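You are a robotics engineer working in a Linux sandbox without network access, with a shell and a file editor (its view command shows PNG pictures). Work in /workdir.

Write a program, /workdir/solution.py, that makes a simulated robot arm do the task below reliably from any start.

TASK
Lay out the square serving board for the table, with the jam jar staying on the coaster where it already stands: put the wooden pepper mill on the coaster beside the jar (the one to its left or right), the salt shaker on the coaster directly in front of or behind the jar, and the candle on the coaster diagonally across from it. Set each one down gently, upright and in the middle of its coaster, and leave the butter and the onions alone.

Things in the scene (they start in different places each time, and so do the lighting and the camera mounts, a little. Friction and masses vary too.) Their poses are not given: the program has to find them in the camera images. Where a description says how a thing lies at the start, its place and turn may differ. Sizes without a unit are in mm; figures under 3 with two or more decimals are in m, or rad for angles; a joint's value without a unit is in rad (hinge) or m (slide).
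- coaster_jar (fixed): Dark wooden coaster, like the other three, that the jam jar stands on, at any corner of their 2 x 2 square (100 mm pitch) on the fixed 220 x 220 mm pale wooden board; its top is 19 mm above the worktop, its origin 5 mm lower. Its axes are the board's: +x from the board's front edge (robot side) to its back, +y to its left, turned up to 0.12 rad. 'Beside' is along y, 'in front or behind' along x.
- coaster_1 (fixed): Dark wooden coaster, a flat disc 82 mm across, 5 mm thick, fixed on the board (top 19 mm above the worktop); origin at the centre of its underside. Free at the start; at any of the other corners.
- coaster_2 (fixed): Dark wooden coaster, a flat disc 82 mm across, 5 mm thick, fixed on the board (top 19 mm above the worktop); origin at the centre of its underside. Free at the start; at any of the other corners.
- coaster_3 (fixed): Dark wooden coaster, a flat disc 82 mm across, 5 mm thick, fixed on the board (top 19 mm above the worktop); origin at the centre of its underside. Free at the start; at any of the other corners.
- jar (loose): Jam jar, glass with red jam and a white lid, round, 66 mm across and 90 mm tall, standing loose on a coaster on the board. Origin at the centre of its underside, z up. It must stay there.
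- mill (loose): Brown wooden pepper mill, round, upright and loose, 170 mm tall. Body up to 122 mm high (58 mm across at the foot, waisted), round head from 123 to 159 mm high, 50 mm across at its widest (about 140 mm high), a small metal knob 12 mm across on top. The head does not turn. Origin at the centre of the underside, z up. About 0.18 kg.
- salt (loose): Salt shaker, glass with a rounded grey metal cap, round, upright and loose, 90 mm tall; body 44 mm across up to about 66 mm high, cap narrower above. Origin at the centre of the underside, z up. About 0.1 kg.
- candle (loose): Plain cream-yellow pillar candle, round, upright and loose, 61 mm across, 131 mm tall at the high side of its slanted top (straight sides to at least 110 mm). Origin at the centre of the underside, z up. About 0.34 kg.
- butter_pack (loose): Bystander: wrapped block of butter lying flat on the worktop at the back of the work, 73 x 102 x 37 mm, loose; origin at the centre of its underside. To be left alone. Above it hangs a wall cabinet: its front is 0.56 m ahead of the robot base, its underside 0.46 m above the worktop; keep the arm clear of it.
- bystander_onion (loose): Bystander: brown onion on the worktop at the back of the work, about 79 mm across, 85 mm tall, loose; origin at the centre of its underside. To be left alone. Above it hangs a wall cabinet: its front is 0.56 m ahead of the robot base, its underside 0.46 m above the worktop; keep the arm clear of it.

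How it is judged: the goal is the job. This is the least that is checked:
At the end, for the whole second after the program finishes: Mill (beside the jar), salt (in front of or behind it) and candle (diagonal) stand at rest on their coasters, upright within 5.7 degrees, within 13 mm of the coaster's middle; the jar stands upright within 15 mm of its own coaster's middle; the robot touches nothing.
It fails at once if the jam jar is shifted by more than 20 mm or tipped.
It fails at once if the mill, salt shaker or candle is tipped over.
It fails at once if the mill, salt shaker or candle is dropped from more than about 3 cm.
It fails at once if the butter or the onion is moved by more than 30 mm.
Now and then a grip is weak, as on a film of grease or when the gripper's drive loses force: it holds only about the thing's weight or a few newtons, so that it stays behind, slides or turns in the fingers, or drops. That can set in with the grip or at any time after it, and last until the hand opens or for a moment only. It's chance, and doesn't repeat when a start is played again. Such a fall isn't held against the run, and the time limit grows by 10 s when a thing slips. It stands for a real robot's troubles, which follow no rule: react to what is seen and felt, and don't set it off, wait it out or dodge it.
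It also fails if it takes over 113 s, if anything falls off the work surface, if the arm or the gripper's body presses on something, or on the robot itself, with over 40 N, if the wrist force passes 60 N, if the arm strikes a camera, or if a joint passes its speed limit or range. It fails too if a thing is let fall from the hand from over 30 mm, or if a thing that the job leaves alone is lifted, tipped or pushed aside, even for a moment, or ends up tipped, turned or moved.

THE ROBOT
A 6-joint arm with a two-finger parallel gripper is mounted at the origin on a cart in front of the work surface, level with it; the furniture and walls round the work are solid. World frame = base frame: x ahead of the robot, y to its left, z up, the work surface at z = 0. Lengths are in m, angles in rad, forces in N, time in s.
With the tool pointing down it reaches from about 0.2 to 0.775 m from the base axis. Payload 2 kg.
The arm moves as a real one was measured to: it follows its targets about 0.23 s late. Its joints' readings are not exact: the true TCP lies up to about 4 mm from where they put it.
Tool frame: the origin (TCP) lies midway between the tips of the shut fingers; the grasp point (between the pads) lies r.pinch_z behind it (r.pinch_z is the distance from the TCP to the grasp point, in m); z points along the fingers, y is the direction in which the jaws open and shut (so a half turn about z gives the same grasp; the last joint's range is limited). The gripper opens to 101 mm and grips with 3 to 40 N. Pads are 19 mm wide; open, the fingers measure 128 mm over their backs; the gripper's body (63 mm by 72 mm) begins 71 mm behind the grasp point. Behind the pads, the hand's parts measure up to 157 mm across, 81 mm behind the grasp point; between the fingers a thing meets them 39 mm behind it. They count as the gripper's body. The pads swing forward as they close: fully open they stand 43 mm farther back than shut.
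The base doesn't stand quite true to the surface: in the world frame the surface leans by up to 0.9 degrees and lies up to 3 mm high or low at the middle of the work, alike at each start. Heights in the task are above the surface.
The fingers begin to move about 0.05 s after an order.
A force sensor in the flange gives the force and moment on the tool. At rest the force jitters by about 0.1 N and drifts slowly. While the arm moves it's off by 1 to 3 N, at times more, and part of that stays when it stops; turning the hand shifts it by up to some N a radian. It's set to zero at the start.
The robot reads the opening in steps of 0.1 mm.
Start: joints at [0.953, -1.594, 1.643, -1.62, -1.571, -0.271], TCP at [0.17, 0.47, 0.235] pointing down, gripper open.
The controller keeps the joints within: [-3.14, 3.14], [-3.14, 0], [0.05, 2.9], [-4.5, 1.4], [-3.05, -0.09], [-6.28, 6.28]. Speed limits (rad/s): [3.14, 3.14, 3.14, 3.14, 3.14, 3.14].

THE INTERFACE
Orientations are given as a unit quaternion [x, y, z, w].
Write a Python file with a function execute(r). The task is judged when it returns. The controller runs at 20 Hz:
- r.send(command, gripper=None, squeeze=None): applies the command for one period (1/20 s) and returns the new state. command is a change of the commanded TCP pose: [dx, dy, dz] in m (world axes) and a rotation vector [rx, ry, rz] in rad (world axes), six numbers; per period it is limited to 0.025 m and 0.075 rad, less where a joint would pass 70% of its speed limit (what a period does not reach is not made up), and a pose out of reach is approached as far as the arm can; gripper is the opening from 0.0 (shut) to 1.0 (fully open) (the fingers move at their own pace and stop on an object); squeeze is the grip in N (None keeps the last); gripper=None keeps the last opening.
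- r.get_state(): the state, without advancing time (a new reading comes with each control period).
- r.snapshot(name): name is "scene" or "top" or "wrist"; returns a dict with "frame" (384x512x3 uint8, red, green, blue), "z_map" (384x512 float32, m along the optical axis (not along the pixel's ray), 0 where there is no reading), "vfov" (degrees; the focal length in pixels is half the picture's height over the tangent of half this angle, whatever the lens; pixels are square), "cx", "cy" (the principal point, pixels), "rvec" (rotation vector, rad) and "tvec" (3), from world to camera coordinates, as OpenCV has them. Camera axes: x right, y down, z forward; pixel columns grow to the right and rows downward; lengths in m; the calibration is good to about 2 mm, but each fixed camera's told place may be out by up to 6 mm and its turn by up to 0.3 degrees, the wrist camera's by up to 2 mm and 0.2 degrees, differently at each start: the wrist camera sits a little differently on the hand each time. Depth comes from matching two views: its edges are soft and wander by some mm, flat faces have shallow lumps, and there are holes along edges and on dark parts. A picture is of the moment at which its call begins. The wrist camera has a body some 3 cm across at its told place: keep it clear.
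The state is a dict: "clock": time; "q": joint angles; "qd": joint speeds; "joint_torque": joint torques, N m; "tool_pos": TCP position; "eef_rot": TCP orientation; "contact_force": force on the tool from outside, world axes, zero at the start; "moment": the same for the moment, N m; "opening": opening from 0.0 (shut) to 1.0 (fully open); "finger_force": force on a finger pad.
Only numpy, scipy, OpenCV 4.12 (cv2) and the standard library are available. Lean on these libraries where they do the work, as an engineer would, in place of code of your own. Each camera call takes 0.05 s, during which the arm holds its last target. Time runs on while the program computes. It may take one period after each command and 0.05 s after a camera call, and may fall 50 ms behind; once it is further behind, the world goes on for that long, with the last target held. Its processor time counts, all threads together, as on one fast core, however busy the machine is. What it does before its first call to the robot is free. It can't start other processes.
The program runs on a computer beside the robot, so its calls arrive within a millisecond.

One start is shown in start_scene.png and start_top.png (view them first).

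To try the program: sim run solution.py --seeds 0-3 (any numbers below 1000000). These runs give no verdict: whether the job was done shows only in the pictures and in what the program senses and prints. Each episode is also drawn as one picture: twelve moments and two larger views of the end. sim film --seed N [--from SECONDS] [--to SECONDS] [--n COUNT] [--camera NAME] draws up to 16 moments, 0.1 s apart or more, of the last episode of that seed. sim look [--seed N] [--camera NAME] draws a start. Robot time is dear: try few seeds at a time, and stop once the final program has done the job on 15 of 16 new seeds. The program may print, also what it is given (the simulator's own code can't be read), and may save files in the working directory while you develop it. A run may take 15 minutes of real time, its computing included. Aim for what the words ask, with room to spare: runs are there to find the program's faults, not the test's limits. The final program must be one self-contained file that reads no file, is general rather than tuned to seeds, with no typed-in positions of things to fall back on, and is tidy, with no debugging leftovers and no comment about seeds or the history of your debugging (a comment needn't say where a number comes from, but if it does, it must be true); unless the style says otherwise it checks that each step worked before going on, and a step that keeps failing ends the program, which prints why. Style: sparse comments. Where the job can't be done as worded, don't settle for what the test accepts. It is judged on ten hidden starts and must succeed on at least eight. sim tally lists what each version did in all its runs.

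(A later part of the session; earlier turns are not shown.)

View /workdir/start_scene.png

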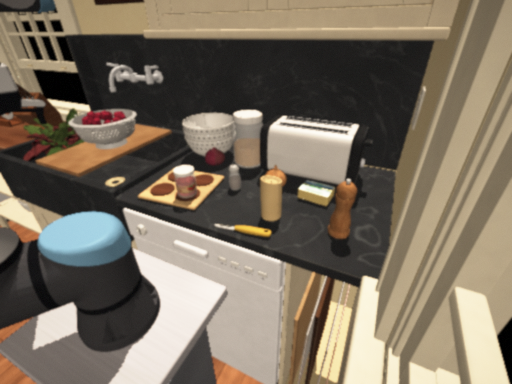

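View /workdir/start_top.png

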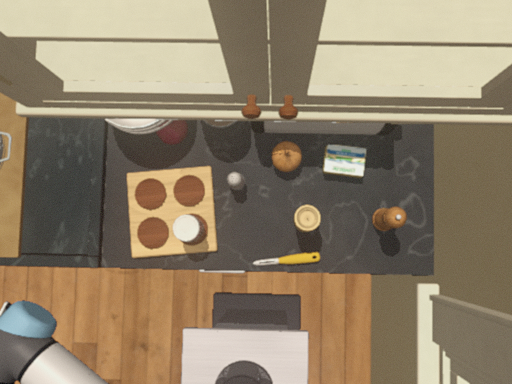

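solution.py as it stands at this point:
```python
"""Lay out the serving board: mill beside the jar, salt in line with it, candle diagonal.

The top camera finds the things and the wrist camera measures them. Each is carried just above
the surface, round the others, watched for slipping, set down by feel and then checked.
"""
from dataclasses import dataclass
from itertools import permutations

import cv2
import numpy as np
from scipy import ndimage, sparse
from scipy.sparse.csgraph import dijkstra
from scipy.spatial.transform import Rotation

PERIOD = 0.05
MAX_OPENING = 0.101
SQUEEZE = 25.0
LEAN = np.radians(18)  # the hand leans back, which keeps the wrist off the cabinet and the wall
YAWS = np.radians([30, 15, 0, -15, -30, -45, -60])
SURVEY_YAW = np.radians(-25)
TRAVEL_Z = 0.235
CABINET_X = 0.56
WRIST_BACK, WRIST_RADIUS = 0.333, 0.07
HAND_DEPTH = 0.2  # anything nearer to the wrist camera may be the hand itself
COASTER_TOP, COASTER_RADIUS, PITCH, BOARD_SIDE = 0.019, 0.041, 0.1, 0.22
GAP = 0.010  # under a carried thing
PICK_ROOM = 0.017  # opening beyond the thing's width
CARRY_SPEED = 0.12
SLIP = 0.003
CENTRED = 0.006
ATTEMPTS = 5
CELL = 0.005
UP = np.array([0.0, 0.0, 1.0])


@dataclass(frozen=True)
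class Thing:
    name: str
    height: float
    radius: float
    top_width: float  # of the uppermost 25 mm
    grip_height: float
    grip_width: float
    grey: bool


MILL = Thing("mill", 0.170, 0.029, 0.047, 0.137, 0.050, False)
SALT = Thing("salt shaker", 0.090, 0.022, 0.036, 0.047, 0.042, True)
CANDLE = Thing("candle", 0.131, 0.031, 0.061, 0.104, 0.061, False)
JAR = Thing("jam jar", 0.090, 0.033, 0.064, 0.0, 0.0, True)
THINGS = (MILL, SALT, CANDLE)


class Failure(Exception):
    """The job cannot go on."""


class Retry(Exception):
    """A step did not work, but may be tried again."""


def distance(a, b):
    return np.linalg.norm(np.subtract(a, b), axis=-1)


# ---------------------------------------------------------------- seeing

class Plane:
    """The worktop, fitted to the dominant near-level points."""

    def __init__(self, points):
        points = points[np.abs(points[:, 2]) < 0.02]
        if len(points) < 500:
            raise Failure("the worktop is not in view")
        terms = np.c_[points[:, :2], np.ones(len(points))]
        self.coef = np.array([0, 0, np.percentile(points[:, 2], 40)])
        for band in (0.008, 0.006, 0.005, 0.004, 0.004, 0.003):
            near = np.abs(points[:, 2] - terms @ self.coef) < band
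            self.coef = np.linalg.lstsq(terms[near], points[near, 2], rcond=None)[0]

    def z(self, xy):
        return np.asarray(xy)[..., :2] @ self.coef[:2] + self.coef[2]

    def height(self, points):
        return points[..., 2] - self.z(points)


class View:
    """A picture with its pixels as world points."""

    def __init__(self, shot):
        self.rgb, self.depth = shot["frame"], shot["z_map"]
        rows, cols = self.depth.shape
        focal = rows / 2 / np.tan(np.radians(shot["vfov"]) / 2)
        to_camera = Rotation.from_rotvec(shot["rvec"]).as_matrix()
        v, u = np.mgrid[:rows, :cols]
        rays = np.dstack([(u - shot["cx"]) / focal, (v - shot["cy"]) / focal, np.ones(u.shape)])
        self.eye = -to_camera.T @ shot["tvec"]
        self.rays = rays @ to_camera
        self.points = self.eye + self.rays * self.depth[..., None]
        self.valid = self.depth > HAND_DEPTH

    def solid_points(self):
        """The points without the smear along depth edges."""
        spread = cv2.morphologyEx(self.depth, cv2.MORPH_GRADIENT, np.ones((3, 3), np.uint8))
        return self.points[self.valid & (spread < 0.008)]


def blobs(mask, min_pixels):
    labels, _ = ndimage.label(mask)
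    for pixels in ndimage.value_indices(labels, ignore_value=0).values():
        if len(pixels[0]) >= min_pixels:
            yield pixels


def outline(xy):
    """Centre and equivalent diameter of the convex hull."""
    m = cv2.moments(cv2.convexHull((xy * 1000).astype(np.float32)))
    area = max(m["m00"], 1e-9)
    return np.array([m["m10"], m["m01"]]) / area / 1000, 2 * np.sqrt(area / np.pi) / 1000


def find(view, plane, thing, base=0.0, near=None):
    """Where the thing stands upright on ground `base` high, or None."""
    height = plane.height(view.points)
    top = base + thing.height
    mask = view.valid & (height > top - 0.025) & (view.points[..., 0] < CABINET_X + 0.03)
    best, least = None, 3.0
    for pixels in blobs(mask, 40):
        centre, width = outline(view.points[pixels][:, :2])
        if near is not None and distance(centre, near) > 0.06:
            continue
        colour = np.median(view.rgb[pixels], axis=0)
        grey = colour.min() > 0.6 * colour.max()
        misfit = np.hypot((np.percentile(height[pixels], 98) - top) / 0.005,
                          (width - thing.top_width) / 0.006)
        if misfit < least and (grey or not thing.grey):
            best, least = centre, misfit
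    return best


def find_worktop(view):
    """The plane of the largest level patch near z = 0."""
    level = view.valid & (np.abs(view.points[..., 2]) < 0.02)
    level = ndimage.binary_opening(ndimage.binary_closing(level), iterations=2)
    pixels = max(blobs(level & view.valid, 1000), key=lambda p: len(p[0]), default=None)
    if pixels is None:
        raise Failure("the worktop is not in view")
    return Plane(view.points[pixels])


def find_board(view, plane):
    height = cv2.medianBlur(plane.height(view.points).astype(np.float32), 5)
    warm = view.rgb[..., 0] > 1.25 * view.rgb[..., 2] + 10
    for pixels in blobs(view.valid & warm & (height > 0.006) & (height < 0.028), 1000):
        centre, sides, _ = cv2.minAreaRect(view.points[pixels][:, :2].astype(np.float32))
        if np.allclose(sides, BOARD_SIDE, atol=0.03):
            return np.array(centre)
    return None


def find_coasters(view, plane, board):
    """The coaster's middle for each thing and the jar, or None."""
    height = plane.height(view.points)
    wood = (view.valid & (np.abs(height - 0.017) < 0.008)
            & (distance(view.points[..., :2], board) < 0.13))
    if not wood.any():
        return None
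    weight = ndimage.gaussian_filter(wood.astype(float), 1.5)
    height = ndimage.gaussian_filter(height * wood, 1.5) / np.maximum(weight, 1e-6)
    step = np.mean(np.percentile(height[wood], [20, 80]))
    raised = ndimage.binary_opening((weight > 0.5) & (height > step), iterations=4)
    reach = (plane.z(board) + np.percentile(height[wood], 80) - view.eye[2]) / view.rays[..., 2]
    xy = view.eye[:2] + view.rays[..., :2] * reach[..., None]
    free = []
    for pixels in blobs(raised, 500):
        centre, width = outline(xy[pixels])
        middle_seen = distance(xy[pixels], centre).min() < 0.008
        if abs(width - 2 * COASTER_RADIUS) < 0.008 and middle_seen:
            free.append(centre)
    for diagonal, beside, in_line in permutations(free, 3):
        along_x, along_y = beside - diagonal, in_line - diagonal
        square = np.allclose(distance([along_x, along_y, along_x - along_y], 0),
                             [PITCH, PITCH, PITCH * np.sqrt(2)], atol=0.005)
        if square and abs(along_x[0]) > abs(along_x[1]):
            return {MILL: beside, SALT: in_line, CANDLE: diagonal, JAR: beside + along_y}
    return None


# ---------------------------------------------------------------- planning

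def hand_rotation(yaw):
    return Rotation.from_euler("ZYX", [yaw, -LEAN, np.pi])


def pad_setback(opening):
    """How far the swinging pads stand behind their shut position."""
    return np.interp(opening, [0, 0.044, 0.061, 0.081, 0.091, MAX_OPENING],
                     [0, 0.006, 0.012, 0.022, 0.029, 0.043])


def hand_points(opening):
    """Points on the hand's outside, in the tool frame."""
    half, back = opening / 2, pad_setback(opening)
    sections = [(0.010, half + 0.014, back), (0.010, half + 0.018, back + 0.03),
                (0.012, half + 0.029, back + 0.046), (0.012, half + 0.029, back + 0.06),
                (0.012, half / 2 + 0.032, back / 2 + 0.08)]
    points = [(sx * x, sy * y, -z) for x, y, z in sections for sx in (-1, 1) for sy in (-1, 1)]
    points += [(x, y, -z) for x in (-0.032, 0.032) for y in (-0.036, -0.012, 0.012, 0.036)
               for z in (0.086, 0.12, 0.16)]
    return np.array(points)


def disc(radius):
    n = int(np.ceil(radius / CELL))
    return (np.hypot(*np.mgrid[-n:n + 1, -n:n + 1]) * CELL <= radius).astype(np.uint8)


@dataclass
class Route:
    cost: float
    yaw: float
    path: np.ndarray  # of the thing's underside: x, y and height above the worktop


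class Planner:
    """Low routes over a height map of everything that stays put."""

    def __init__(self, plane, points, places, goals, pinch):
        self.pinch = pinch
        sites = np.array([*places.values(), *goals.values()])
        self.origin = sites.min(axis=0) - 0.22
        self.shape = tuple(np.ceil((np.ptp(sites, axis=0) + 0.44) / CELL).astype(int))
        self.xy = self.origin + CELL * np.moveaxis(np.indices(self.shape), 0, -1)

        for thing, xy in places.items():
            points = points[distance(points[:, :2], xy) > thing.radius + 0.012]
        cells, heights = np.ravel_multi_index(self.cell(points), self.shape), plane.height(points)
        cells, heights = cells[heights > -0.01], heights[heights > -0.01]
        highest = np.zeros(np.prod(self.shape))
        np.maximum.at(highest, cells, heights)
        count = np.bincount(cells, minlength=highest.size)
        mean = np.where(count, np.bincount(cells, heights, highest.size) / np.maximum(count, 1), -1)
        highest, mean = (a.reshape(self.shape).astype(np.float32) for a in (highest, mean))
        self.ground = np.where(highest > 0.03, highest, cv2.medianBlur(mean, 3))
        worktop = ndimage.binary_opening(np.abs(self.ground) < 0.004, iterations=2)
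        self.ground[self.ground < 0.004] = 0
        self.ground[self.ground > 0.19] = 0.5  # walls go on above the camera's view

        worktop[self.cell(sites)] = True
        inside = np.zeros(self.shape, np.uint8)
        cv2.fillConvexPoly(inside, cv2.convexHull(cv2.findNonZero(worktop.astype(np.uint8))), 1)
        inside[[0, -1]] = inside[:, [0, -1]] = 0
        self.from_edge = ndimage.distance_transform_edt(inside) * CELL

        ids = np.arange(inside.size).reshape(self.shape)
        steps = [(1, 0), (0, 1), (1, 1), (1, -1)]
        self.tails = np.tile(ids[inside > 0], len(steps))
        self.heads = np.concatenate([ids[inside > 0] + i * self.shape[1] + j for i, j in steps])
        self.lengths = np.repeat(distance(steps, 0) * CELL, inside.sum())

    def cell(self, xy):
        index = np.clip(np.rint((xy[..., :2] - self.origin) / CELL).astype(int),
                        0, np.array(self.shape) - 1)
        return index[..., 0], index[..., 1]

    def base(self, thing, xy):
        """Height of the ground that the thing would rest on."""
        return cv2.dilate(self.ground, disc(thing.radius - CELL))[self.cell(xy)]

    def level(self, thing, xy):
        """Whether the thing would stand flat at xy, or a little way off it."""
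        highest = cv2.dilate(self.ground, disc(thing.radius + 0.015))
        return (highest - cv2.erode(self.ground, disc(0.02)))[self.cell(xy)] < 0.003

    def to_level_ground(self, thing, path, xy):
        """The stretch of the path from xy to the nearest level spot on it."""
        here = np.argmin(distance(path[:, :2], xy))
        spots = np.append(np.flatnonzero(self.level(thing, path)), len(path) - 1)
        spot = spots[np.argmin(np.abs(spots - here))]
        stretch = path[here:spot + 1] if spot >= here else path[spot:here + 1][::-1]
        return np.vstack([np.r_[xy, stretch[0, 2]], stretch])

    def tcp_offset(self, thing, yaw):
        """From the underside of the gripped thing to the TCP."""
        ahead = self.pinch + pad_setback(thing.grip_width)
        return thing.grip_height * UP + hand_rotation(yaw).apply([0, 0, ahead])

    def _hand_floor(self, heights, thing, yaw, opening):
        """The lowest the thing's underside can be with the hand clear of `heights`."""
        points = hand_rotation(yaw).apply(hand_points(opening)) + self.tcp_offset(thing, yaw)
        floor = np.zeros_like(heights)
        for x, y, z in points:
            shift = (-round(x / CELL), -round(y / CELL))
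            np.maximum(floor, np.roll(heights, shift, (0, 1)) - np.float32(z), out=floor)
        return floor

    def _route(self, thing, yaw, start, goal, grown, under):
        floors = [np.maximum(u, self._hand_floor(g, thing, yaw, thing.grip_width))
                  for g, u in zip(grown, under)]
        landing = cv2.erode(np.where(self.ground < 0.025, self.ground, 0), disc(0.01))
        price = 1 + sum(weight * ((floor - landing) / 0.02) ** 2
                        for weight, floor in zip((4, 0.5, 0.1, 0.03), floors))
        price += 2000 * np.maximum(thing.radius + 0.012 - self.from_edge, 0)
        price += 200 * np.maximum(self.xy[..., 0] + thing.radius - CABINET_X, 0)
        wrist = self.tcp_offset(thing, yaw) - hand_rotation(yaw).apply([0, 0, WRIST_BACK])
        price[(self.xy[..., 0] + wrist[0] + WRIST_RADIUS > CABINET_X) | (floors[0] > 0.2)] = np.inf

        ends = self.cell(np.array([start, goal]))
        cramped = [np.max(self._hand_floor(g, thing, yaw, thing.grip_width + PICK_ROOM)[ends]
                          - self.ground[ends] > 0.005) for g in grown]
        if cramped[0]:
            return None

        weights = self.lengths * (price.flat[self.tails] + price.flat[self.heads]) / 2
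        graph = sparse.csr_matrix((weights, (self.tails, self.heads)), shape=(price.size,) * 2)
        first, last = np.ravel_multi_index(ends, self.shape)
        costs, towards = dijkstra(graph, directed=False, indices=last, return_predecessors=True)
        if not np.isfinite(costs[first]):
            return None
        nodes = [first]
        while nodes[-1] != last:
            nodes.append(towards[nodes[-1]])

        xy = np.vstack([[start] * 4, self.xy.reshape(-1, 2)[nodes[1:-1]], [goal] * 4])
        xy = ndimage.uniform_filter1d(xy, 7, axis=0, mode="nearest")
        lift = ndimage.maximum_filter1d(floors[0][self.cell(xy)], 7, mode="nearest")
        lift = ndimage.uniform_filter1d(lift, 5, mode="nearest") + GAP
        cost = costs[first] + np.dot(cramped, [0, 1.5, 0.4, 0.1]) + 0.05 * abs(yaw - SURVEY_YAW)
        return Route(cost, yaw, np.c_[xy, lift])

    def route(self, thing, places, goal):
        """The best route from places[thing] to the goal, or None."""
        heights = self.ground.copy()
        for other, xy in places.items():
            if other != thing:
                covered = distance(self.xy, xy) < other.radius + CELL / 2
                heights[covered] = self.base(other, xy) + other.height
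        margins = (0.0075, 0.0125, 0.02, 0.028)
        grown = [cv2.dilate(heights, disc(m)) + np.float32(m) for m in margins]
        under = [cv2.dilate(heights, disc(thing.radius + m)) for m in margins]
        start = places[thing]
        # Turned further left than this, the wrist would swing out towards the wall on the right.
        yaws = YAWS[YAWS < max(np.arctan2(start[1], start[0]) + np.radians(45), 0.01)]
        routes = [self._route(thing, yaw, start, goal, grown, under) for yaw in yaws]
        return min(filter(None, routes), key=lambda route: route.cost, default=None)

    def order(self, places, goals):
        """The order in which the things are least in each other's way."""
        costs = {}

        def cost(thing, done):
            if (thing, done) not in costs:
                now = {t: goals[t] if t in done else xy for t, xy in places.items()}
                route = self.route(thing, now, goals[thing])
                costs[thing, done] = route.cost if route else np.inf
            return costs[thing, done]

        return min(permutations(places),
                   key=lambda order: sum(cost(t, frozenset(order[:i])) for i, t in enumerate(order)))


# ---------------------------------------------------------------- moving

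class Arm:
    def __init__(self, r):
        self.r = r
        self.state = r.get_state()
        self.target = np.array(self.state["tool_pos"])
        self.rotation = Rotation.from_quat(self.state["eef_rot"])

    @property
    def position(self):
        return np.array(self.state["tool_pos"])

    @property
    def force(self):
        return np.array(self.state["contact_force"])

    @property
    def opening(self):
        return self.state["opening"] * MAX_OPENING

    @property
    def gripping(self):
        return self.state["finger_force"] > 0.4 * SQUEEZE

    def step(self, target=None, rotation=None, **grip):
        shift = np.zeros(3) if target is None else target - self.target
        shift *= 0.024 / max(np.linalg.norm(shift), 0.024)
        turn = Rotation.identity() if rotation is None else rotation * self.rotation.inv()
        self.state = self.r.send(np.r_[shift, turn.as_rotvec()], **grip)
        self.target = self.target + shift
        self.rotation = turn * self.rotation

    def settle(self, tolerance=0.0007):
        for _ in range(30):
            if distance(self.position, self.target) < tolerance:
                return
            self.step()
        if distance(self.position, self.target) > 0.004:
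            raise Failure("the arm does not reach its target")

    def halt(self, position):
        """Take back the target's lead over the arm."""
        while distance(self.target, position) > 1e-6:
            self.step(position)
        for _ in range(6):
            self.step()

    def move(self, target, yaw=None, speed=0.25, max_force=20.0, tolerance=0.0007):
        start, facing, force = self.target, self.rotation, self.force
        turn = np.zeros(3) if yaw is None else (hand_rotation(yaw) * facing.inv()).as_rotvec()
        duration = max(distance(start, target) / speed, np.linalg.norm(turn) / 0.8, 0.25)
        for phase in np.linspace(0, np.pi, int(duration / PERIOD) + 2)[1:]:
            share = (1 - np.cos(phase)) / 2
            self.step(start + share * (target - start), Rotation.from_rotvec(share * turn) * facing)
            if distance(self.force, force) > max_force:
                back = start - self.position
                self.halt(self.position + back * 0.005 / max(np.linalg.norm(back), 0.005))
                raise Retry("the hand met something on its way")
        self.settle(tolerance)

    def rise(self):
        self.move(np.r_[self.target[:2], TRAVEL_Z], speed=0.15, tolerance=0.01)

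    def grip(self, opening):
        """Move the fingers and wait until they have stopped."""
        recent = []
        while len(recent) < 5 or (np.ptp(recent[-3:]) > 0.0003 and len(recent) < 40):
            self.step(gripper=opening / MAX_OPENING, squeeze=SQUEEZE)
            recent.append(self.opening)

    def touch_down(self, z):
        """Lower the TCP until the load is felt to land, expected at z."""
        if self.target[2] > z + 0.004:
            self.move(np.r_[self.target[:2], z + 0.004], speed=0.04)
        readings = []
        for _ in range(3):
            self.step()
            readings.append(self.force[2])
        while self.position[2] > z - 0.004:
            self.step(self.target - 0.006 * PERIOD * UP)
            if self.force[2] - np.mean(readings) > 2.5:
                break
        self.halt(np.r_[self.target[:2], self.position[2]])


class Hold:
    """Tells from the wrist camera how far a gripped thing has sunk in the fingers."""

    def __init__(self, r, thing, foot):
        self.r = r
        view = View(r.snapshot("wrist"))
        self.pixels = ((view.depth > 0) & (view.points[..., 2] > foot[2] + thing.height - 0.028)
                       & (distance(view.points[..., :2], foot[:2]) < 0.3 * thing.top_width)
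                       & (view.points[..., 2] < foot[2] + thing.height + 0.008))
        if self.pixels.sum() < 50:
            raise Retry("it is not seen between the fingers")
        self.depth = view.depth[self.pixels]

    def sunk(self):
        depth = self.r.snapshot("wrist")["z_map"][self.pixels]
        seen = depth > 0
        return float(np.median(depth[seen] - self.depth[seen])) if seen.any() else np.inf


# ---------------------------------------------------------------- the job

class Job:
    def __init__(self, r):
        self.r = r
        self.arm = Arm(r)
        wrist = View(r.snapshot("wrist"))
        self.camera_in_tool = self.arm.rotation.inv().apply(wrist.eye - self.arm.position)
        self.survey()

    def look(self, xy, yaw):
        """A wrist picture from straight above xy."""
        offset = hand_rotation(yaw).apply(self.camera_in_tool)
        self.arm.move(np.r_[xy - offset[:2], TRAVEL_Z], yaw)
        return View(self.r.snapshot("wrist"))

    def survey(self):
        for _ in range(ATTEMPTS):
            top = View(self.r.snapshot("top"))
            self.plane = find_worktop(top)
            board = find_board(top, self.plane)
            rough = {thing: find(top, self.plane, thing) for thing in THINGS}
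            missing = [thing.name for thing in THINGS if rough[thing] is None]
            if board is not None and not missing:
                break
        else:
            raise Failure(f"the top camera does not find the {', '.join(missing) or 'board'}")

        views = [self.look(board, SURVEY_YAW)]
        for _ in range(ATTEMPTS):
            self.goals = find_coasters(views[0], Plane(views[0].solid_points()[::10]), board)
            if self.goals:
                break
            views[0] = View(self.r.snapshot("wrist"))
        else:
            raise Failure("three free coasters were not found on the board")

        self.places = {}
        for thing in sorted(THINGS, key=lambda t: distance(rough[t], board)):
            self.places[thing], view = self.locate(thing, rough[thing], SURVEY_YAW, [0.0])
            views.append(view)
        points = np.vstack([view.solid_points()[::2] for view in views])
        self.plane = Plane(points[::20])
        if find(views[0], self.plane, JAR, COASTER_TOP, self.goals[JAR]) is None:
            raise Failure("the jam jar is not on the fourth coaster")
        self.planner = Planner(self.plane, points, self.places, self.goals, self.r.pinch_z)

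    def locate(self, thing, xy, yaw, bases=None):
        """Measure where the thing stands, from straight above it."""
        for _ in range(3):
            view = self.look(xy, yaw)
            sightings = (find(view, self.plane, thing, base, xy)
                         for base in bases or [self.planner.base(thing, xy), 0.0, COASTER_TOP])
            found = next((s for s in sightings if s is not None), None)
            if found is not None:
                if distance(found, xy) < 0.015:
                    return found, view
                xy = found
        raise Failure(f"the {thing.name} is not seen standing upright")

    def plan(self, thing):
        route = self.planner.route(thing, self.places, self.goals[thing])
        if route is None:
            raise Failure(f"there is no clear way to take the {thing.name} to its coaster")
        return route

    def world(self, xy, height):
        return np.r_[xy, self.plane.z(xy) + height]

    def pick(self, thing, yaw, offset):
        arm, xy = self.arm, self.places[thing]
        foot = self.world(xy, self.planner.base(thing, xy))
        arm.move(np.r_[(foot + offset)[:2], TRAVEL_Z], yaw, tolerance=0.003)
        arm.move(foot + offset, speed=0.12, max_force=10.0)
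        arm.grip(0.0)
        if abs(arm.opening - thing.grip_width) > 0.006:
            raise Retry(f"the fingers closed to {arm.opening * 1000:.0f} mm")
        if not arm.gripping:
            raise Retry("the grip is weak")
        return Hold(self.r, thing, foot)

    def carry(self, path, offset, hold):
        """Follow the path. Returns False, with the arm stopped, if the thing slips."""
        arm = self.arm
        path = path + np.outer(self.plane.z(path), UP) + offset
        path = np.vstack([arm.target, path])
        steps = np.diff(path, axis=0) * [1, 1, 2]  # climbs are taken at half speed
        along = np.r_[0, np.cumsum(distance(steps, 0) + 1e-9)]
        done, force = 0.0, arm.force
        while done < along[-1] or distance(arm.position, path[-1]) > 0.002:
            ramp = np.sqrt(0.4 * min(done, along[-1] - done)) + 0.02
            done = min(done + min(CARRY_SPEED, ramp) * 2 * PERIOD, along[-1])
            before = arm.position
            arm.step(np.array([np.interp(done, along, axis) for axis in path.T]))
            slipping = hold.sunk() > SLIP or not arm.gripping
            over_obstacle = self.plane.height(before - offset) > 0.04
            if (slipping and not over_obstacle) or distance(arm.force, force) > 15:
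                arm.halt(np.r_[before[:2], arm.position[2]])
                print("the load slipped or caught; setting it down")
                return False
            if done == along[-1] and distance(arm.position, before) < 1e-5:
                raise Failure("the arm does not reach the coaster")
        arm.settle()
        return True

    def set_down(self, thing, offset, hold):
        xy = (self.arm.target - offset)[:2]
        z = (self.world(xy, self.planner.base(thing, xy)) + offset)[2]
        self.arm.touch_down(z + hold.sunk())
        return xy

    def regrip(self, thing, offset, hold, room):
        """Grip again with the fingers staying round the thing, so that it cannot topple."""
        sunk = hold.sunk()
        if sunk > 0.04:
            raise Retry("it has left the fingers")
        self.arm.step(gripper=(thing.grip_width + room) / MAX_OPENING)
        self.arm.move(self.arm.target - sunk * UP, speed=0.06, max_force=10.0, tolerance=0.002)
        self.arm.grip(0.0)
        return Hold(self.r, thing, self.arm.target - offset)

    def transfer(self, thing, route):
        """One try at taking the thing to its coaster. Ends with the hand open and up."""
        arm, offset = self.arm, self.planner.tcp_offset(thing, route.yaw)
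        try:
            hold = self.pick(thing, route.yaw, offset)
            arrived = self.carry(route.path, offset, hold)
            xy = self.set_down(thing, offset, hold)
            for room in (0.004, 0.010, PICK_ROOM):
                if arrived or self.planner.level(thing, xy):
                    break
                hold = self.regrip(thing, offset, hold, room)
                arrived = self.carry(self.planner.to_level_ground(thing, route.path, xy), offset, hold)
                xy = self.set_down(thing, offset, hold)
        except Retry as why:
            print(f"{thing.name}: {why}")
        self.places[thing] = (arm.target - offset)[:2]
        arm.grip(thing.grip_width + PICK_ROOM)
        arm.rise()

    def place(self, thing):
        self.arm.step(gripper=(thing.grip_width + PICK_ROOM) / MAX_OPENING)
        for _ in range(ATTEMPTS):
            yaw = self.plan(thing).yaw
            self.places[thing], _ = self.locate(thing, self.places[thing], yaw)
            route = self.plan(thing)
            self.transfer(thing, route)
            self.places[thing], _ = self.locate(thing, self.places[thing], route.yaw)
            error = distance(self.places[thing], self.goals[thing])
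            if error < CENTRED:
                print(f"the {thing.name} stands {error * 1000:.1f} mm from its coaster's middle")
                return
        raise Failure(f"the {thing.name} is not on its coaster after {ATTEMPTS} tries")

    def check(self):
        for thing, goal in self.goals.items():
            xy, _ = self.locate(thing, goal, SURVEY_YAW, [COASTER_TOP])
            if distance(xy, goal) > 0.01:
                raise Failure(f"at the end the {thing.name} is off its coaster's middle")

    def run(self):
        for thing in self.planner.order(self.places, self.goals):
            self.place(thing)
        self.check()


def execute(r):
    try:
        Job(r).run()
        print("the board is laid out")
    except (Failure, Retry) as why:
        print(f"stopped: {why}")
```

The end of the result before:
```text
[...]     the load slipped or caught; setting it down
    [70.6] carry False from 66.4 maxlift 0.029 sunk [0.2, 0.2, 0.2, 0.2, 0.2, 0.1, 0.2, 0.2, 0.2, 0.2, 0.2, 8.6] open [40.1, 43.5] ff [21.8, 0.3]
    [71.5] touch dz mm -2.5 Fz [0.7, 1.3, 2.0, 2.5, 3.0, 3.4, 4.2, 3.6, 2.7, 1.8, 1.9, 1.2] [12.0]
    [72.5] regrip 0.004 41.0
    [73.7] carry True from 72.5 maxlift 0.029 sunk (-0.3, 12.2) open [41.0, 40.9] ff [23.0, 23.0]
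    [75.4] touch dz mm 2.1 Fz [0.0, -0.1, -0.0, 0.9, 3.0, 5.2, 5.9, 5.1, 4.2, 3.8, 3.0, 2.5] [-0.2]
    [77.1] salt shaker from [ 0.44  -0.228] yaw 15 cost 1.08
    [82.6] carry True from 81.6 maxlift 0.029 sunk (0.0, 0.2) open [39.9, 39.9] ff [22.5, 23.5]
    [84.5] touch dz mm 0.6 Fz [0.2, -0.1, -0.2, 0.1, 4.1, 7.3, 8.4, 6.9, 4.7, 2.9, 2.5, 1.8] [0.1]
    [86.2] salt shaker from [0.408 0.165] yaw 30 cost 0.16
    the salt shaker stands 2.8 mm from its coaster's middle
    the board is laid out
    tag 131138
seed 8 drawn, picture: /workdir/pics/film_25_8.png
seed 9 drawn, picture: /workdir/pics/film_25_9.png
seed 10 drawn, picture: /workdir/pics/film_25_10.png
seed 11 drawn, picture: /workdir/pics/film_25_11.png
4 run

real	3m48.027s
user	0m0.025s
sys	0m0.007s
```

```bash
cd /workdir; python3 - <<'E'
s=open('solution.py').read()
def rep(a,b):
    global s
    assert a in s,a
    s=s.replace(a,b)
a=s.index("    def touch_down(");b=s.index("class Hold")
s=s[:a]+'''    def touch_down(self, z, doubt):
        """Lower the TCP until the load is felt to land, expected at most `doubt` above z."""
        readings = []
        for _ in range(3):
            self.step()
            readings.append(self.force[2])
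        while self.target[2] > z - 0.005 and self.force[2] - np.mean(readings) < 2.5:
            speed = 0.015 if self.target[2] > z + doubt else 0.006
            self.step(self.target - speed * PERIOD * UP)
        self.halt(np.r_[self.target[:2], self.position[2]])


'''+s[b:]
rep("def set_down(self, thing, offset, hold):","def set_down(self, thing, offset, hold, doubt=0.003):")
rep("touch_down(z + hold.sunk())","touch_down(z + hold.sunk(), doubt)")
rep('''                arrived = self.carry(self.planner.to_level_ground(thing, route.path, xy), offset, hold)
                xy = self.set_down(thing, offset, hold)
''','''                # Gripped on an edge, it may hang askew and lower than it should.
                stretch = self.planner.to_level_ground(thing, route.path, xy) + 0.004 * UP
                arrived = self.carry(stretch, offset, hold)
                xy = self.set_down(thing, offset, hold, doubt=0.01)
''')
rep("PICK_ROOM = 0.017  # opening beyond the thing's width","PICK_ROOM, RELEASE_ROOM = 0.017, 0.010  # opening beyond the thing's width")
rep('''        arm.grip(thing.grip_width + PICK_ROOM)
        arm.rise()''','''        arm.grip(max(arm.opening, thing.grip_width + RELEASE_ROOM))
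        arm.rise()''')
rep('''        cramped = [np.max(self._hand_floor(g, thing, yaw, thing.grip_width + PICK_ROOM)[ends]
                          - self.ground[ends] > 0.005) for g in grown]
''','''        cramped = [any(self._hand_floor(g, thing, yaw, thing.grip_width + room)[end]
                       > self.ground[end] + 0.005
                       for end, room in zip(zip(*ends), (PICK_ROOM, RELEASE_ROOM))) for g in grown]
''')
rep("margins = (0.0075,","margins = (0.005,")
rep('''    def place(self, thing):
        self.arm.step(gripper=(thing.grip_width + PICK_ROOM) / MAX_OPENING)
        for _ in range(ATTEMPTS):
''','''    def place(self, thing):
        for _ in range(ATTEMPTS):
            self.arm.step(gripper=(thing.grip_width + PICK_ROOM) / MAX_OPENING)
''')
rep("CENTRED = 0.006\nATTEMPTS = 5","CENTRED = 0.005\nATTEMPTS = 6")
rep("        arm.grip(0.0)\n        if abs","        self.free_force = arm.force\n        arm.grip(0.0)\n        if abs")
rep("        done, force = 0.0, arm.force\n","        done = 0.0\n")
rep("distance(arm.force, force) > 15:","(clear and distance(arm.force, self.free_force) > 15):")
rep("            if (slipping and not over_obstacle) or (clear and distance(arm.force, self.free_force) > 15):","""            lifted = distance(arm.position, path[0]) > 0.005
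            caught = distance(arm.force, self.free_force) > (15 if lifted else 35)
            if caught or (slipping and not over_obstacle):""")
rep("        self.survey()\n","        self.free_force = self.arm.force\n        self.survey()\n")
open('solution.py','w').write(s)
E
cat solution.py dbg_tail.py inj.py > dbg.py; time sim run dbg.py --seeds 8,9,12,13 | cut -c1-170
```

```text
seed 8: ran (76.58 s, 1.72 s of it while the program computed)
  peaks (forces smoothed over 0.04 s; joint_speed as a share of its limit): {'wrist_N': 57.88, 'joint_speed': 0.55}
  printed:
    [14.4] INJECT drop -40 mm from edge
    the load slipped or caught; setting it down
    [15.0] carry False from 12.8 maxlift 0.029 sunk [2.5, 2.5, 2.5, 2.5, 2.5, 2.5, 2.5, 2.4, 2.5, 2.5, 2.4, 13.8] open [47.4, 50.7] ff [23.4, 0.0]
    [16.2] touch dz mm -3.9 Fz [-0.1, -0.2, 0.0, 0.2, 0.3, 0.2, -0.3, -0.0, -0.3, -0.1, -0.0, -0.1] [26.9]
    [17.3] regrip 0.004 46.8
    [18.5] carry True from 17.3 maxlift 0.029 sunk (0.0, 23.1) open [46.8, 46.8] ff [22.7, 24.6]
    [21.5] touch dz mm 1.3 Fz [0.5, 0.6, 0.3, 0.6, 3.7, 6.2, 7.3, 5.7, 5.0, 4.0, 3.8, 3.2] [0.1]
    [22.7] mill from [ 0.461 -0.007] yaw -30 cost 0.55
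    [29.9] carry True from 26.7 maxlift 0.029 sunk (0.0, 0.2) open [46.8, 46.8] ff [23.4, 24.7]
    [31.6] touch dz mm -0.5 Fz [-0.3, 0.1, -0.1, -0.1, 4.0, 6.5, 6.8, 5.7, 4.3, 3.5, 3.1, 2.8] [0.2]
    [32.8] mill from [0.415 0.091] yaw -30 cost 0.44
    the mill stands 0.2 mm from its coaster's middle
    [44.5] INJECT drop -25 mm from edge
    the load slipped or caught; setting it down
    [45.1] carry False from 39.6 maxlift 0.029 sunk [-0.0, -0.0, -0.0, -0.0, -0.0, -0.0, -0.0, -0.0, 0.0, -0.0, -0.0, 12.6] open [59.6, 63.1] ff [28.0, 0.2]
    [46.6] touch dz mm -4.0 Fz [1.3, 1.4, 1.4, 1.4, 1.4, 1.3, 1.3, 1.3, 0.3, -0.2, -0.0, -0.5] [13.5]
    [47.5] regrip 0.004 60.5
    [48.8] carry True from 47.5 maxlift 0.032 sunk (-0.0, 9.2) open [60.5, 60.3] ff [23.8, 27.9]
    [50.8] touch dz mm 6.2 Fz [0.1, 0.4, 0.7, 0.6, 3.4, 6.2, 8.4, 7.5, 6.9, 6.4, 6.0, 5.7] [0.3]
    [52.3] candle from [ 0.411 -0.394] yaw -45 cost 1.07
    [59.5] carry True from 56.6 maxlift 0.029 sunk (-0.0, 0.1) open [61.1, 60.9] ff [25.2, 28.4]
    [61.2] touch dz mm -0.5 Fz [-0.3, -0.4, 0.1, -0.1, 4.8, 8.6, 8.9, 8.1, 6.9, 6.1, 5.6, 4.8] [0.1]
    [62.5] candle from [0.383 0.089] yaw -30 cost 0.37
    the candle stands 0.5 mm from its coaster's middle
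    [72.0] INJECT drop -25 mm from edge
    the load slipped or caught; setting it down
    [72.6] carry False from 69.0 maxlift 0.029 sunk [0.1, 0.1, 0.0, 0.1, 0.1, 0.1, 0.1, 0.1, 0.1, 0.1, 0.1, 11.9] open [39.5, 43.0] ff [22.1, 0.3]
    [73.4] touch dz mm 9.3 Fz [0.4, 0.2, 1.3, 2.2, 4.2, 6.5, 8.0, 6.6, 5.2, 3.7, 3.0, 2.6] [16.1]
    stopped: the arm does not reach its target
    tag 133417
seed 9: ran (99.77 s, 1.92 s of it while the program computed)
  peaks (forces smoothed over 0.04 s; joint_speed as a share of its limit): {'wrist_N': 12.78, 'joint_speed': 0.6}
  printed:
    [13.9] INJECT drop -15 mm from edge
    the load slipped or caught; setting it down
    [14.5] carry False from 11.9 maxlift 0.029 sunk [0.1, 0.1, 0.2, 0.2, 0.2, 0.1, 0.1, 0.2, 0.1, 0.2, 0.1, 9.9] open [47.4, 50.9] ff [23.4, 0.1]
    [16.4] touch dz mm -4.1 Fz [0.9, 1.2, 1.3, 1.1, 1.1, 1.2, 0.5, 1.0, 0.4, 0.3, 0.4, 0.6] [11.8]
    [17.2] regrip 0.004 47.5
    [18.5] carry True from 17.2 maxlift 0.033 sunk (0.1, 5.4) open [47.5, 47.4] ff [23.0, 24.7]
    [21.3] touch dz mm 2.4 Fz [0.6, 0.7, 0.5, 1.3, 4.8, 6.7, 7.3, 6.2, 5.2, 4.6, 3.4, 3.7] [0.2]
    [22.5] mill from [ 0.453 -0.05 ] yaw -30 cost 0.57
    [29.8] carry True from 26.7 maxlift 0.029 sunk (0.0, 0.2) open [47.6, 47.6] ff [24.2, 24.8]
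    [31.4] touch dz mm 0.7 Fz [0.4, 0.2, 0.6, 0.3, 3.1, 5.5, 6.8, 5.5, 4.4, 3.5, 3.2, 3.1] [0.1]
    [32.5] mill from [0.491 0.074] yaw -30 cost 0.43
    the mill stands 1.5 mm from its coaster's middle
    [43.0] INJECT drop -70 mm from edge
    the load slipped or caught; setting it down
    [43.6] carry False from 38.9 maxlift 0.029 sunk [1.5, 1.6, 1.6, 1.5, 1.5, 1.5, 1.5, 1.5, 1.5, 1.5, 1.6, 16.7] open [59.9, 62.7] ff [25.6, 0.6]
    [45.0] touch dz mm -3.8 Fz [0.3, 0.3, 0.8, 0.1, 0.4, 0.2, -0.4, -0.5, -1.0, -1.3, -1.2, -1.1] [17.4]
    [46.4] candle from [ 0.387 -0.302] yaw -15 cost 1.39
    the load slipped or caught; setting it down
    [51.4] carry False from 50.5 maxlift 0.029 sunk [-0.0, 0.0, 0.5, 2.3, 4.4] open [59.2, 59.2] ff [27.1, 29.0]
    [52.2] touch dz mm 0.4 Fz [0.3, 0.2, 0.4, 0.0, 2.7, 5.1, 6.5, 5.8, 5.4, 5.2, 5.0, 4.7] [4.4]
    [53.6] candle from [0.491 0.049] yaw -15 cost 0.91
    [60.6] carry True from 57.7 maxlift 0.029 sunk (0.0, 0.1) open [59.2, 59.2] ff [27.4, 27.8]
    [62.3] touch dz mm -0.2 Fz [0.3, 0.6, -0.0, 0.2, 4.4, 6.8, 7.4, 7.0, 6.0, 5.5, 4.8, 4.8] [0.1]
    [63.7] candle from [0.49  0.049] yaw -15 cost 0.91
    the candle stands 0.6 mm from its coaster's middle
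    [72.9] INJECT drop -40 mm from edge
    the load slipped or caught; setting it down
    [73.5] carry False from 70.0 maxlift 0.029 sunk [0.1, 0.1, 0.1, 0.1, 0.1, 0.1, 0.2, 0.1, 0.1, 0.1, 0.1, 24.7] open [40.2, 43.5] ff [22.3, 0.1]
    [74.1] touch dz mm -65.1 Fz [0.0, -0.2, -0.3, -0.3, -0.3, -0.2, -0.1, -0.2, -0.5, -0.1] [89.6]
    [75.2] regrip 0.004 40.5
    [76.5] carry True from 75.2 maxlift 0.027 sunk (-0.1, 27.7) open [40.5, 40.2] ff [22.1, 23.4]
    [79.9] touch dz mm -2.0 Fz [0.5, 0.0, 0.1, 0.2, 4.0, 7.3, 7.5, 6.0, 4.1, 2.7, 2.3, 1.9] [0.2]
    [81.7] salt shaker from [ 0.433 -0.177] yaw -30 cost 2.54
    [89.3] carry True from 87.3 maxlift 0.029 sunk (0.0, 0.2) open [39.5, 39.4] ff [22.0, 23.4]
    [90.9] touch dz mm 0.5 Fz [0.7, 0.8, 0.7, 1.5, 5.4, 8.2, 8.6, 6.8, 4.9, 3.5, 2.7, 2.1] [0.2]
    [92.5] salt shaker from [0.511 0.063] yaw 30 cost 0.78
    the salt shaker stands 2.9 mm from its coaster's middle
    the board is laid out
    tag 134128
seed 12: ran (104.54 s, 1.84 s of it while the program computed)
  peaks (forces smoothed over 0.04 s; joint_speed as a share of its limit): {'wrist_N': 14.12, 'joint_speed': 0.58}
  printed:
    [16.8] INJECT drop 30 mm from edge
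    the load slipped or caught; setting it down
    [17.4] carry False from 11.3 maxlift 0.03 sunk [0.1, 0.1, 0.1, 0.1, 0.1, 0.1, 0.1, 0.1, 0.1, 0.1, 0.1, 10.3] open [47.6, 51.1] ff [23.2, 0.1]
    [18.7] touch dz mm -4.0 Fz [-0.1, -0.3, 0.1, 0.4, -0.2, 0.0, 0.3, -0.2, -0.7, -0.4, -0.1, -0.4] [10.8]
    [19.5] regrip 0.004 47.8
    [20.5] carry True from 19.5 maxlift 0.033 sunk (-0.0, 7.8) open [47.8, 47.8] ff [22.9, 24.9]
    [23.0] touch dz mm 0.6 Fz [0.5, 0.2, 0.2, 0.4, 2.7, 4.6, 5.5, 5.1, 4.3, 3.9, 3.4, 3.4] [0.1]
    [24.2] mill from [ 0.382 -0.394] yaw -30 cost 1.0
    [30.4] carry True from 28.1 maxlift 0.03 sunk (-0.0, 0.1) open [47.8, 47.8] ff [23.4, 25.0]
    [32.0] touch dz mm 0.7 Fz [1.0, 0.7, 0.7, 1.1, 4.2, 7.2, 7.9, 7.0, 6.0, 5.1, 4.8, 4.3] [0.1]
    [33.1] mill from [0.494 0.157] yaw -30 cost 0.21
    the mill stands 0.4 mm from its coaster's middle
    [41.7] INJECT drop 30 mm from edge
    the load slipped or caught; setting it down
    [42.3] carry False from 38.9 maxlift 0.029 sunk [0.1, 0.1, 0.1, 0.1, 0.1, 0.1, 0.1, 0.1, 0.1, 0.1, 0.1, 9.2] open [60.0, 63.4] ff [25.0, 0.5]
    [43.8] touch dz mm -3.8 Fz [-0.3, -0.4, -0.6, -0.4, -0.5, -0.6, -1.0, -0.9, -1.3, -2.2, -2.2, -2.2] [9.1]
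    [45.1] candle from [ 0.472 -0.102] yaw -15 cost 1.08
    [51.2] carry True from 49.4 maxlift 0.029 sunk (0.0, 0.1) open [59.9, 59.9] ff [26.2, 27.6]
    [52.8] touch dz mm 0.2 Fz [0.1, -0.1, -0.1, -0.2, 3.7, 5.8, 6.6, 6.1, 5.3, 4.9, 4.5, 4.0] [0.1]
    [54.2] candle from [0.498 0.162] yaw -15 cost 0.65
    the candle stands 0.8 mm from its coaster's middle
    [64.0] INJECT drop -5 mm from edge
    the load slipped or caught; setting it down
    [64.6] carry False from 60.7 maxlift 0.029 sunk [0.1, 0.1, 0.1, 0.1, 0.1, 0.1, 0.2, 0.1, 0.1, 0.1, 0.2, 9.3] open [39.9, 43.4] ff [22.1, 0.2]
    [65.5] touch dz mm 0.9 Fz [-0.0, 0.2, 1.1, 1.7, 3.0, 3.9, 4.6, 3.7, 3.0, 2.6, 2.0, 1.8] [12.7]
    [66.5] regrip 0.004 44.1
    [67.9] carry True from 66.5 maxlift 0.033 sunk (0.0, 13.6) open [44.1, 39.4] ff [18.4, 20.8]
    [70.5] touch dz mm 2.7 Fz [0.6, 0.1, 0.1, 0.4, 4.2, 6.8, 7.1, 6.4, 4.9, 3.6, 2.8, 2.3] [2.4]
    [72.2] salt shaker from [ 0.47  -0.197] yaw 0 cost 1.02
    the load slipped or caught; setting it down
    [78.4] carry False from 76.8 maxlift 0.029 sunk [0.0, 0.1, 0.2, 0.1, 0.1, 0.1, 0.1, 0.1, 0.1, 0.1, 0.1, 9.8] open [39.7, 36.7] ff [22.1, 27.7]
    [79.8] touch dz mm -0.6 Fz [-0.4, -0.7, -0.5, 1.4, 5.5, 8.8, 9.3, 7.8, 5.7, 4.5, 3.9, 3.4] [9.7]
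    [80.8] regrip 0.004 39.8
    [82.1] carry True from 80.8 maxlift 0.033 sunk (0.0, 9.8) open [39.8, 39.5] ff [22.6, 23.2]
    [84.5] touch dz mm 1.9 Fz [-0.2, -0.4, -0.0, 2.0, 3.6, 5.7, 6.3, 5.1, 4.1, 3.3, 2.5, 2.6] [0.1]
    [86.2] salt shaker from [0.501 0.074] yaw 0 cost 0.74
    [91.7] carry True from 90.6 maxlift 0.029 sunk (0.0, 0.1) open [39.7, 39.5] ff [22.4, 23.2]
    [93.3] touch dz mm 0.3 Fz [0.2, 0.1, -0.2, 1.1, 4.8, 8.2, 8.1, 6.7, 4.6, 3.8, 2.6, 2.1] [0.1]
    [95.0] salt shaker from [0.504 0.153] yaw 0 cost 0.55
    the salt shaker stands 1.0 mm from its coaster's middle
    the board is laid out
    tag 134928
seed 13: ran (87.85 s, 2.05 s of it while the program computed)
  peaks (forces smoothed over 0.04 s; joint_speed as a share of its limit): {'wrist_N': 43.51, 'joint_speed': 0.51}
  printed:
    [15.6] INJECT drop -40 mm from edge
    the load slipped or caught; setting it down
    [16.2] carry False from 12.5 maxlift 0.029 sunk [0.1, 0.1, 0.1, 0.1, 0.1, 0.1, 0.1, 0.1, 0.1, 0.1, 0.1, 18.9] open [39.7, 43.1] ff [22.1, 0.0]
    [17.7] touch dz mm -3.9 Fz [1.6, 2.0, 2.1, 2.2, 2.4, 1.9, 1.8, 2.2, 1.6, 1.2, 1.3, 1.2] [21.1]
    [19.3] salt shaker from [ 0.406 -0.2  ] yaw -15 cost 1.22
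    [27.0] carry True from 24.0 maxlift 0.029 sunk (0.0, 0.2) open [40.5, 40.4] ff [22.1, 23.7]
    [28.7] touch dz mm -0.5 Fz [0.6, 0.4, 0.6, 0.5, 4.1, 6.6, 6.9, 5.9, 4.4, 2.9, 2.6, 2.1] [0.2]
    [30.4] salt shaker from [0.409 0.079] yaw -15 cost 0.89
    the salt shaker stands 0.1 mm from its coaster's middle
    [41.6] INJECT drop -70 mm from edge
    the load slipped or caught; setting it down
    [42.2] carry False from 37.2 maxlift 0.029 sunk [0.0, -0.0, 0.0, 0.0, -0.0, -0.0, -0.0, -0.0, 0.0, -0.0, -0.0, 14.6] open [59.4, 62.9] ff [25.7, 0.6]
    [44.0] touch dz mm -3.9 Fz [-0.1, 0.4, 0.4, 0.7, 1.5, 0.9, 0.9, 0.4, -0.5, -1.5, -2.2, -2.8] [14.3]
    [45.4] candle from [ 0.428 -0.379] yaw 0 cost 0.9
    the load slipped or caught; setting it down
    [51.0] carry False from 50.1 maxlift 0.029 sunk [-0.2, -0.2, 0.4, 2.3, 5.3] open [60.5, 59.9] ff [27.2, 33.4]
    [51.6] touch dz mm 0.6 Fz [0.0, 1.2, 2.1, 2.8, 4.0, 4.7, -0.5, -12.6, -21.4, -28.4, -32.1, -33.7] [8.7]
    [53.1] candle from [0.355 0.07 ] yaw -30 cost 0.38
    [60.4] carry True from 57.4 maxlift 0.029 sunk (0.0, 0.1) open [60.1, 60.1] ff [25.6, 27.9]
    [62.2] touch dz mm -1.3 Fz [0.8, 0.5, 0.7, 1.8, 5.2, 8.1, 9.1, 7.9, 6.8, 5.7, 5.3, 5.1] [0.1]
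    [63.6] candle from [0.353 0.068] yaw -30 cost 0.38
    the candle stands 1.7 mm from its coaster's middle
    [69.8] INJECT drop -40 mm from edge
    the load slipped or caught; setting it down
    [70.4] carry False from 68.4 maxlift 0.029 sunk [0.0, 0.1, 0.1, 0.1, 0.1, 0.1, 0.1, 0.1, 0.1, 0.1, 0.1, 22.0] open [47.8, 51.3] ff [23.5, 0.2]
    [71.2] touch dz mm -1.7 Fz [1.3, 1.5, 1.8, 2.6, 3.4, 4.7, 5.0, 4.1, 2.6, 2.0, 1.7, 1.5] [26.8]
    mill: the hand met something on its way
    [73.0] mill from [ 0.441 -0.007] yaw -30 cost 0.34
    [79.0] carry True from 77.1 maxlift 0.029 sunk (0.0, 27.9) open [47.5, 47.4] ff [23.1, 24.9]
    [80.6] touch dz mm 0.3 Fz [0.5, 0.4, 0.0, 0.2, 3.3, 5.9, 6.8, 5.9, 5.3, 4.4, 4.1, 3.4] [0.1]
    [81.8] mill from [0.408 0.089] yaw -30 cost 0.21
    the mill stands 0.4 mm from its coaster's middle
    the board is laid out
    tag 133616
seed 8 drawn, picture: /workdir/pics/film_29_8.png
seed 9 drawn, picture: /workdir/pics/film_29_9.png
seed 12 drawn, picture: /workdir/pics/film_29_12.png
seed 13 drawn, picture: /workdir/pics/film_29_13.png
4 run

real	4m29.542s
user	0m0.030s
sys	0m0.004s
```

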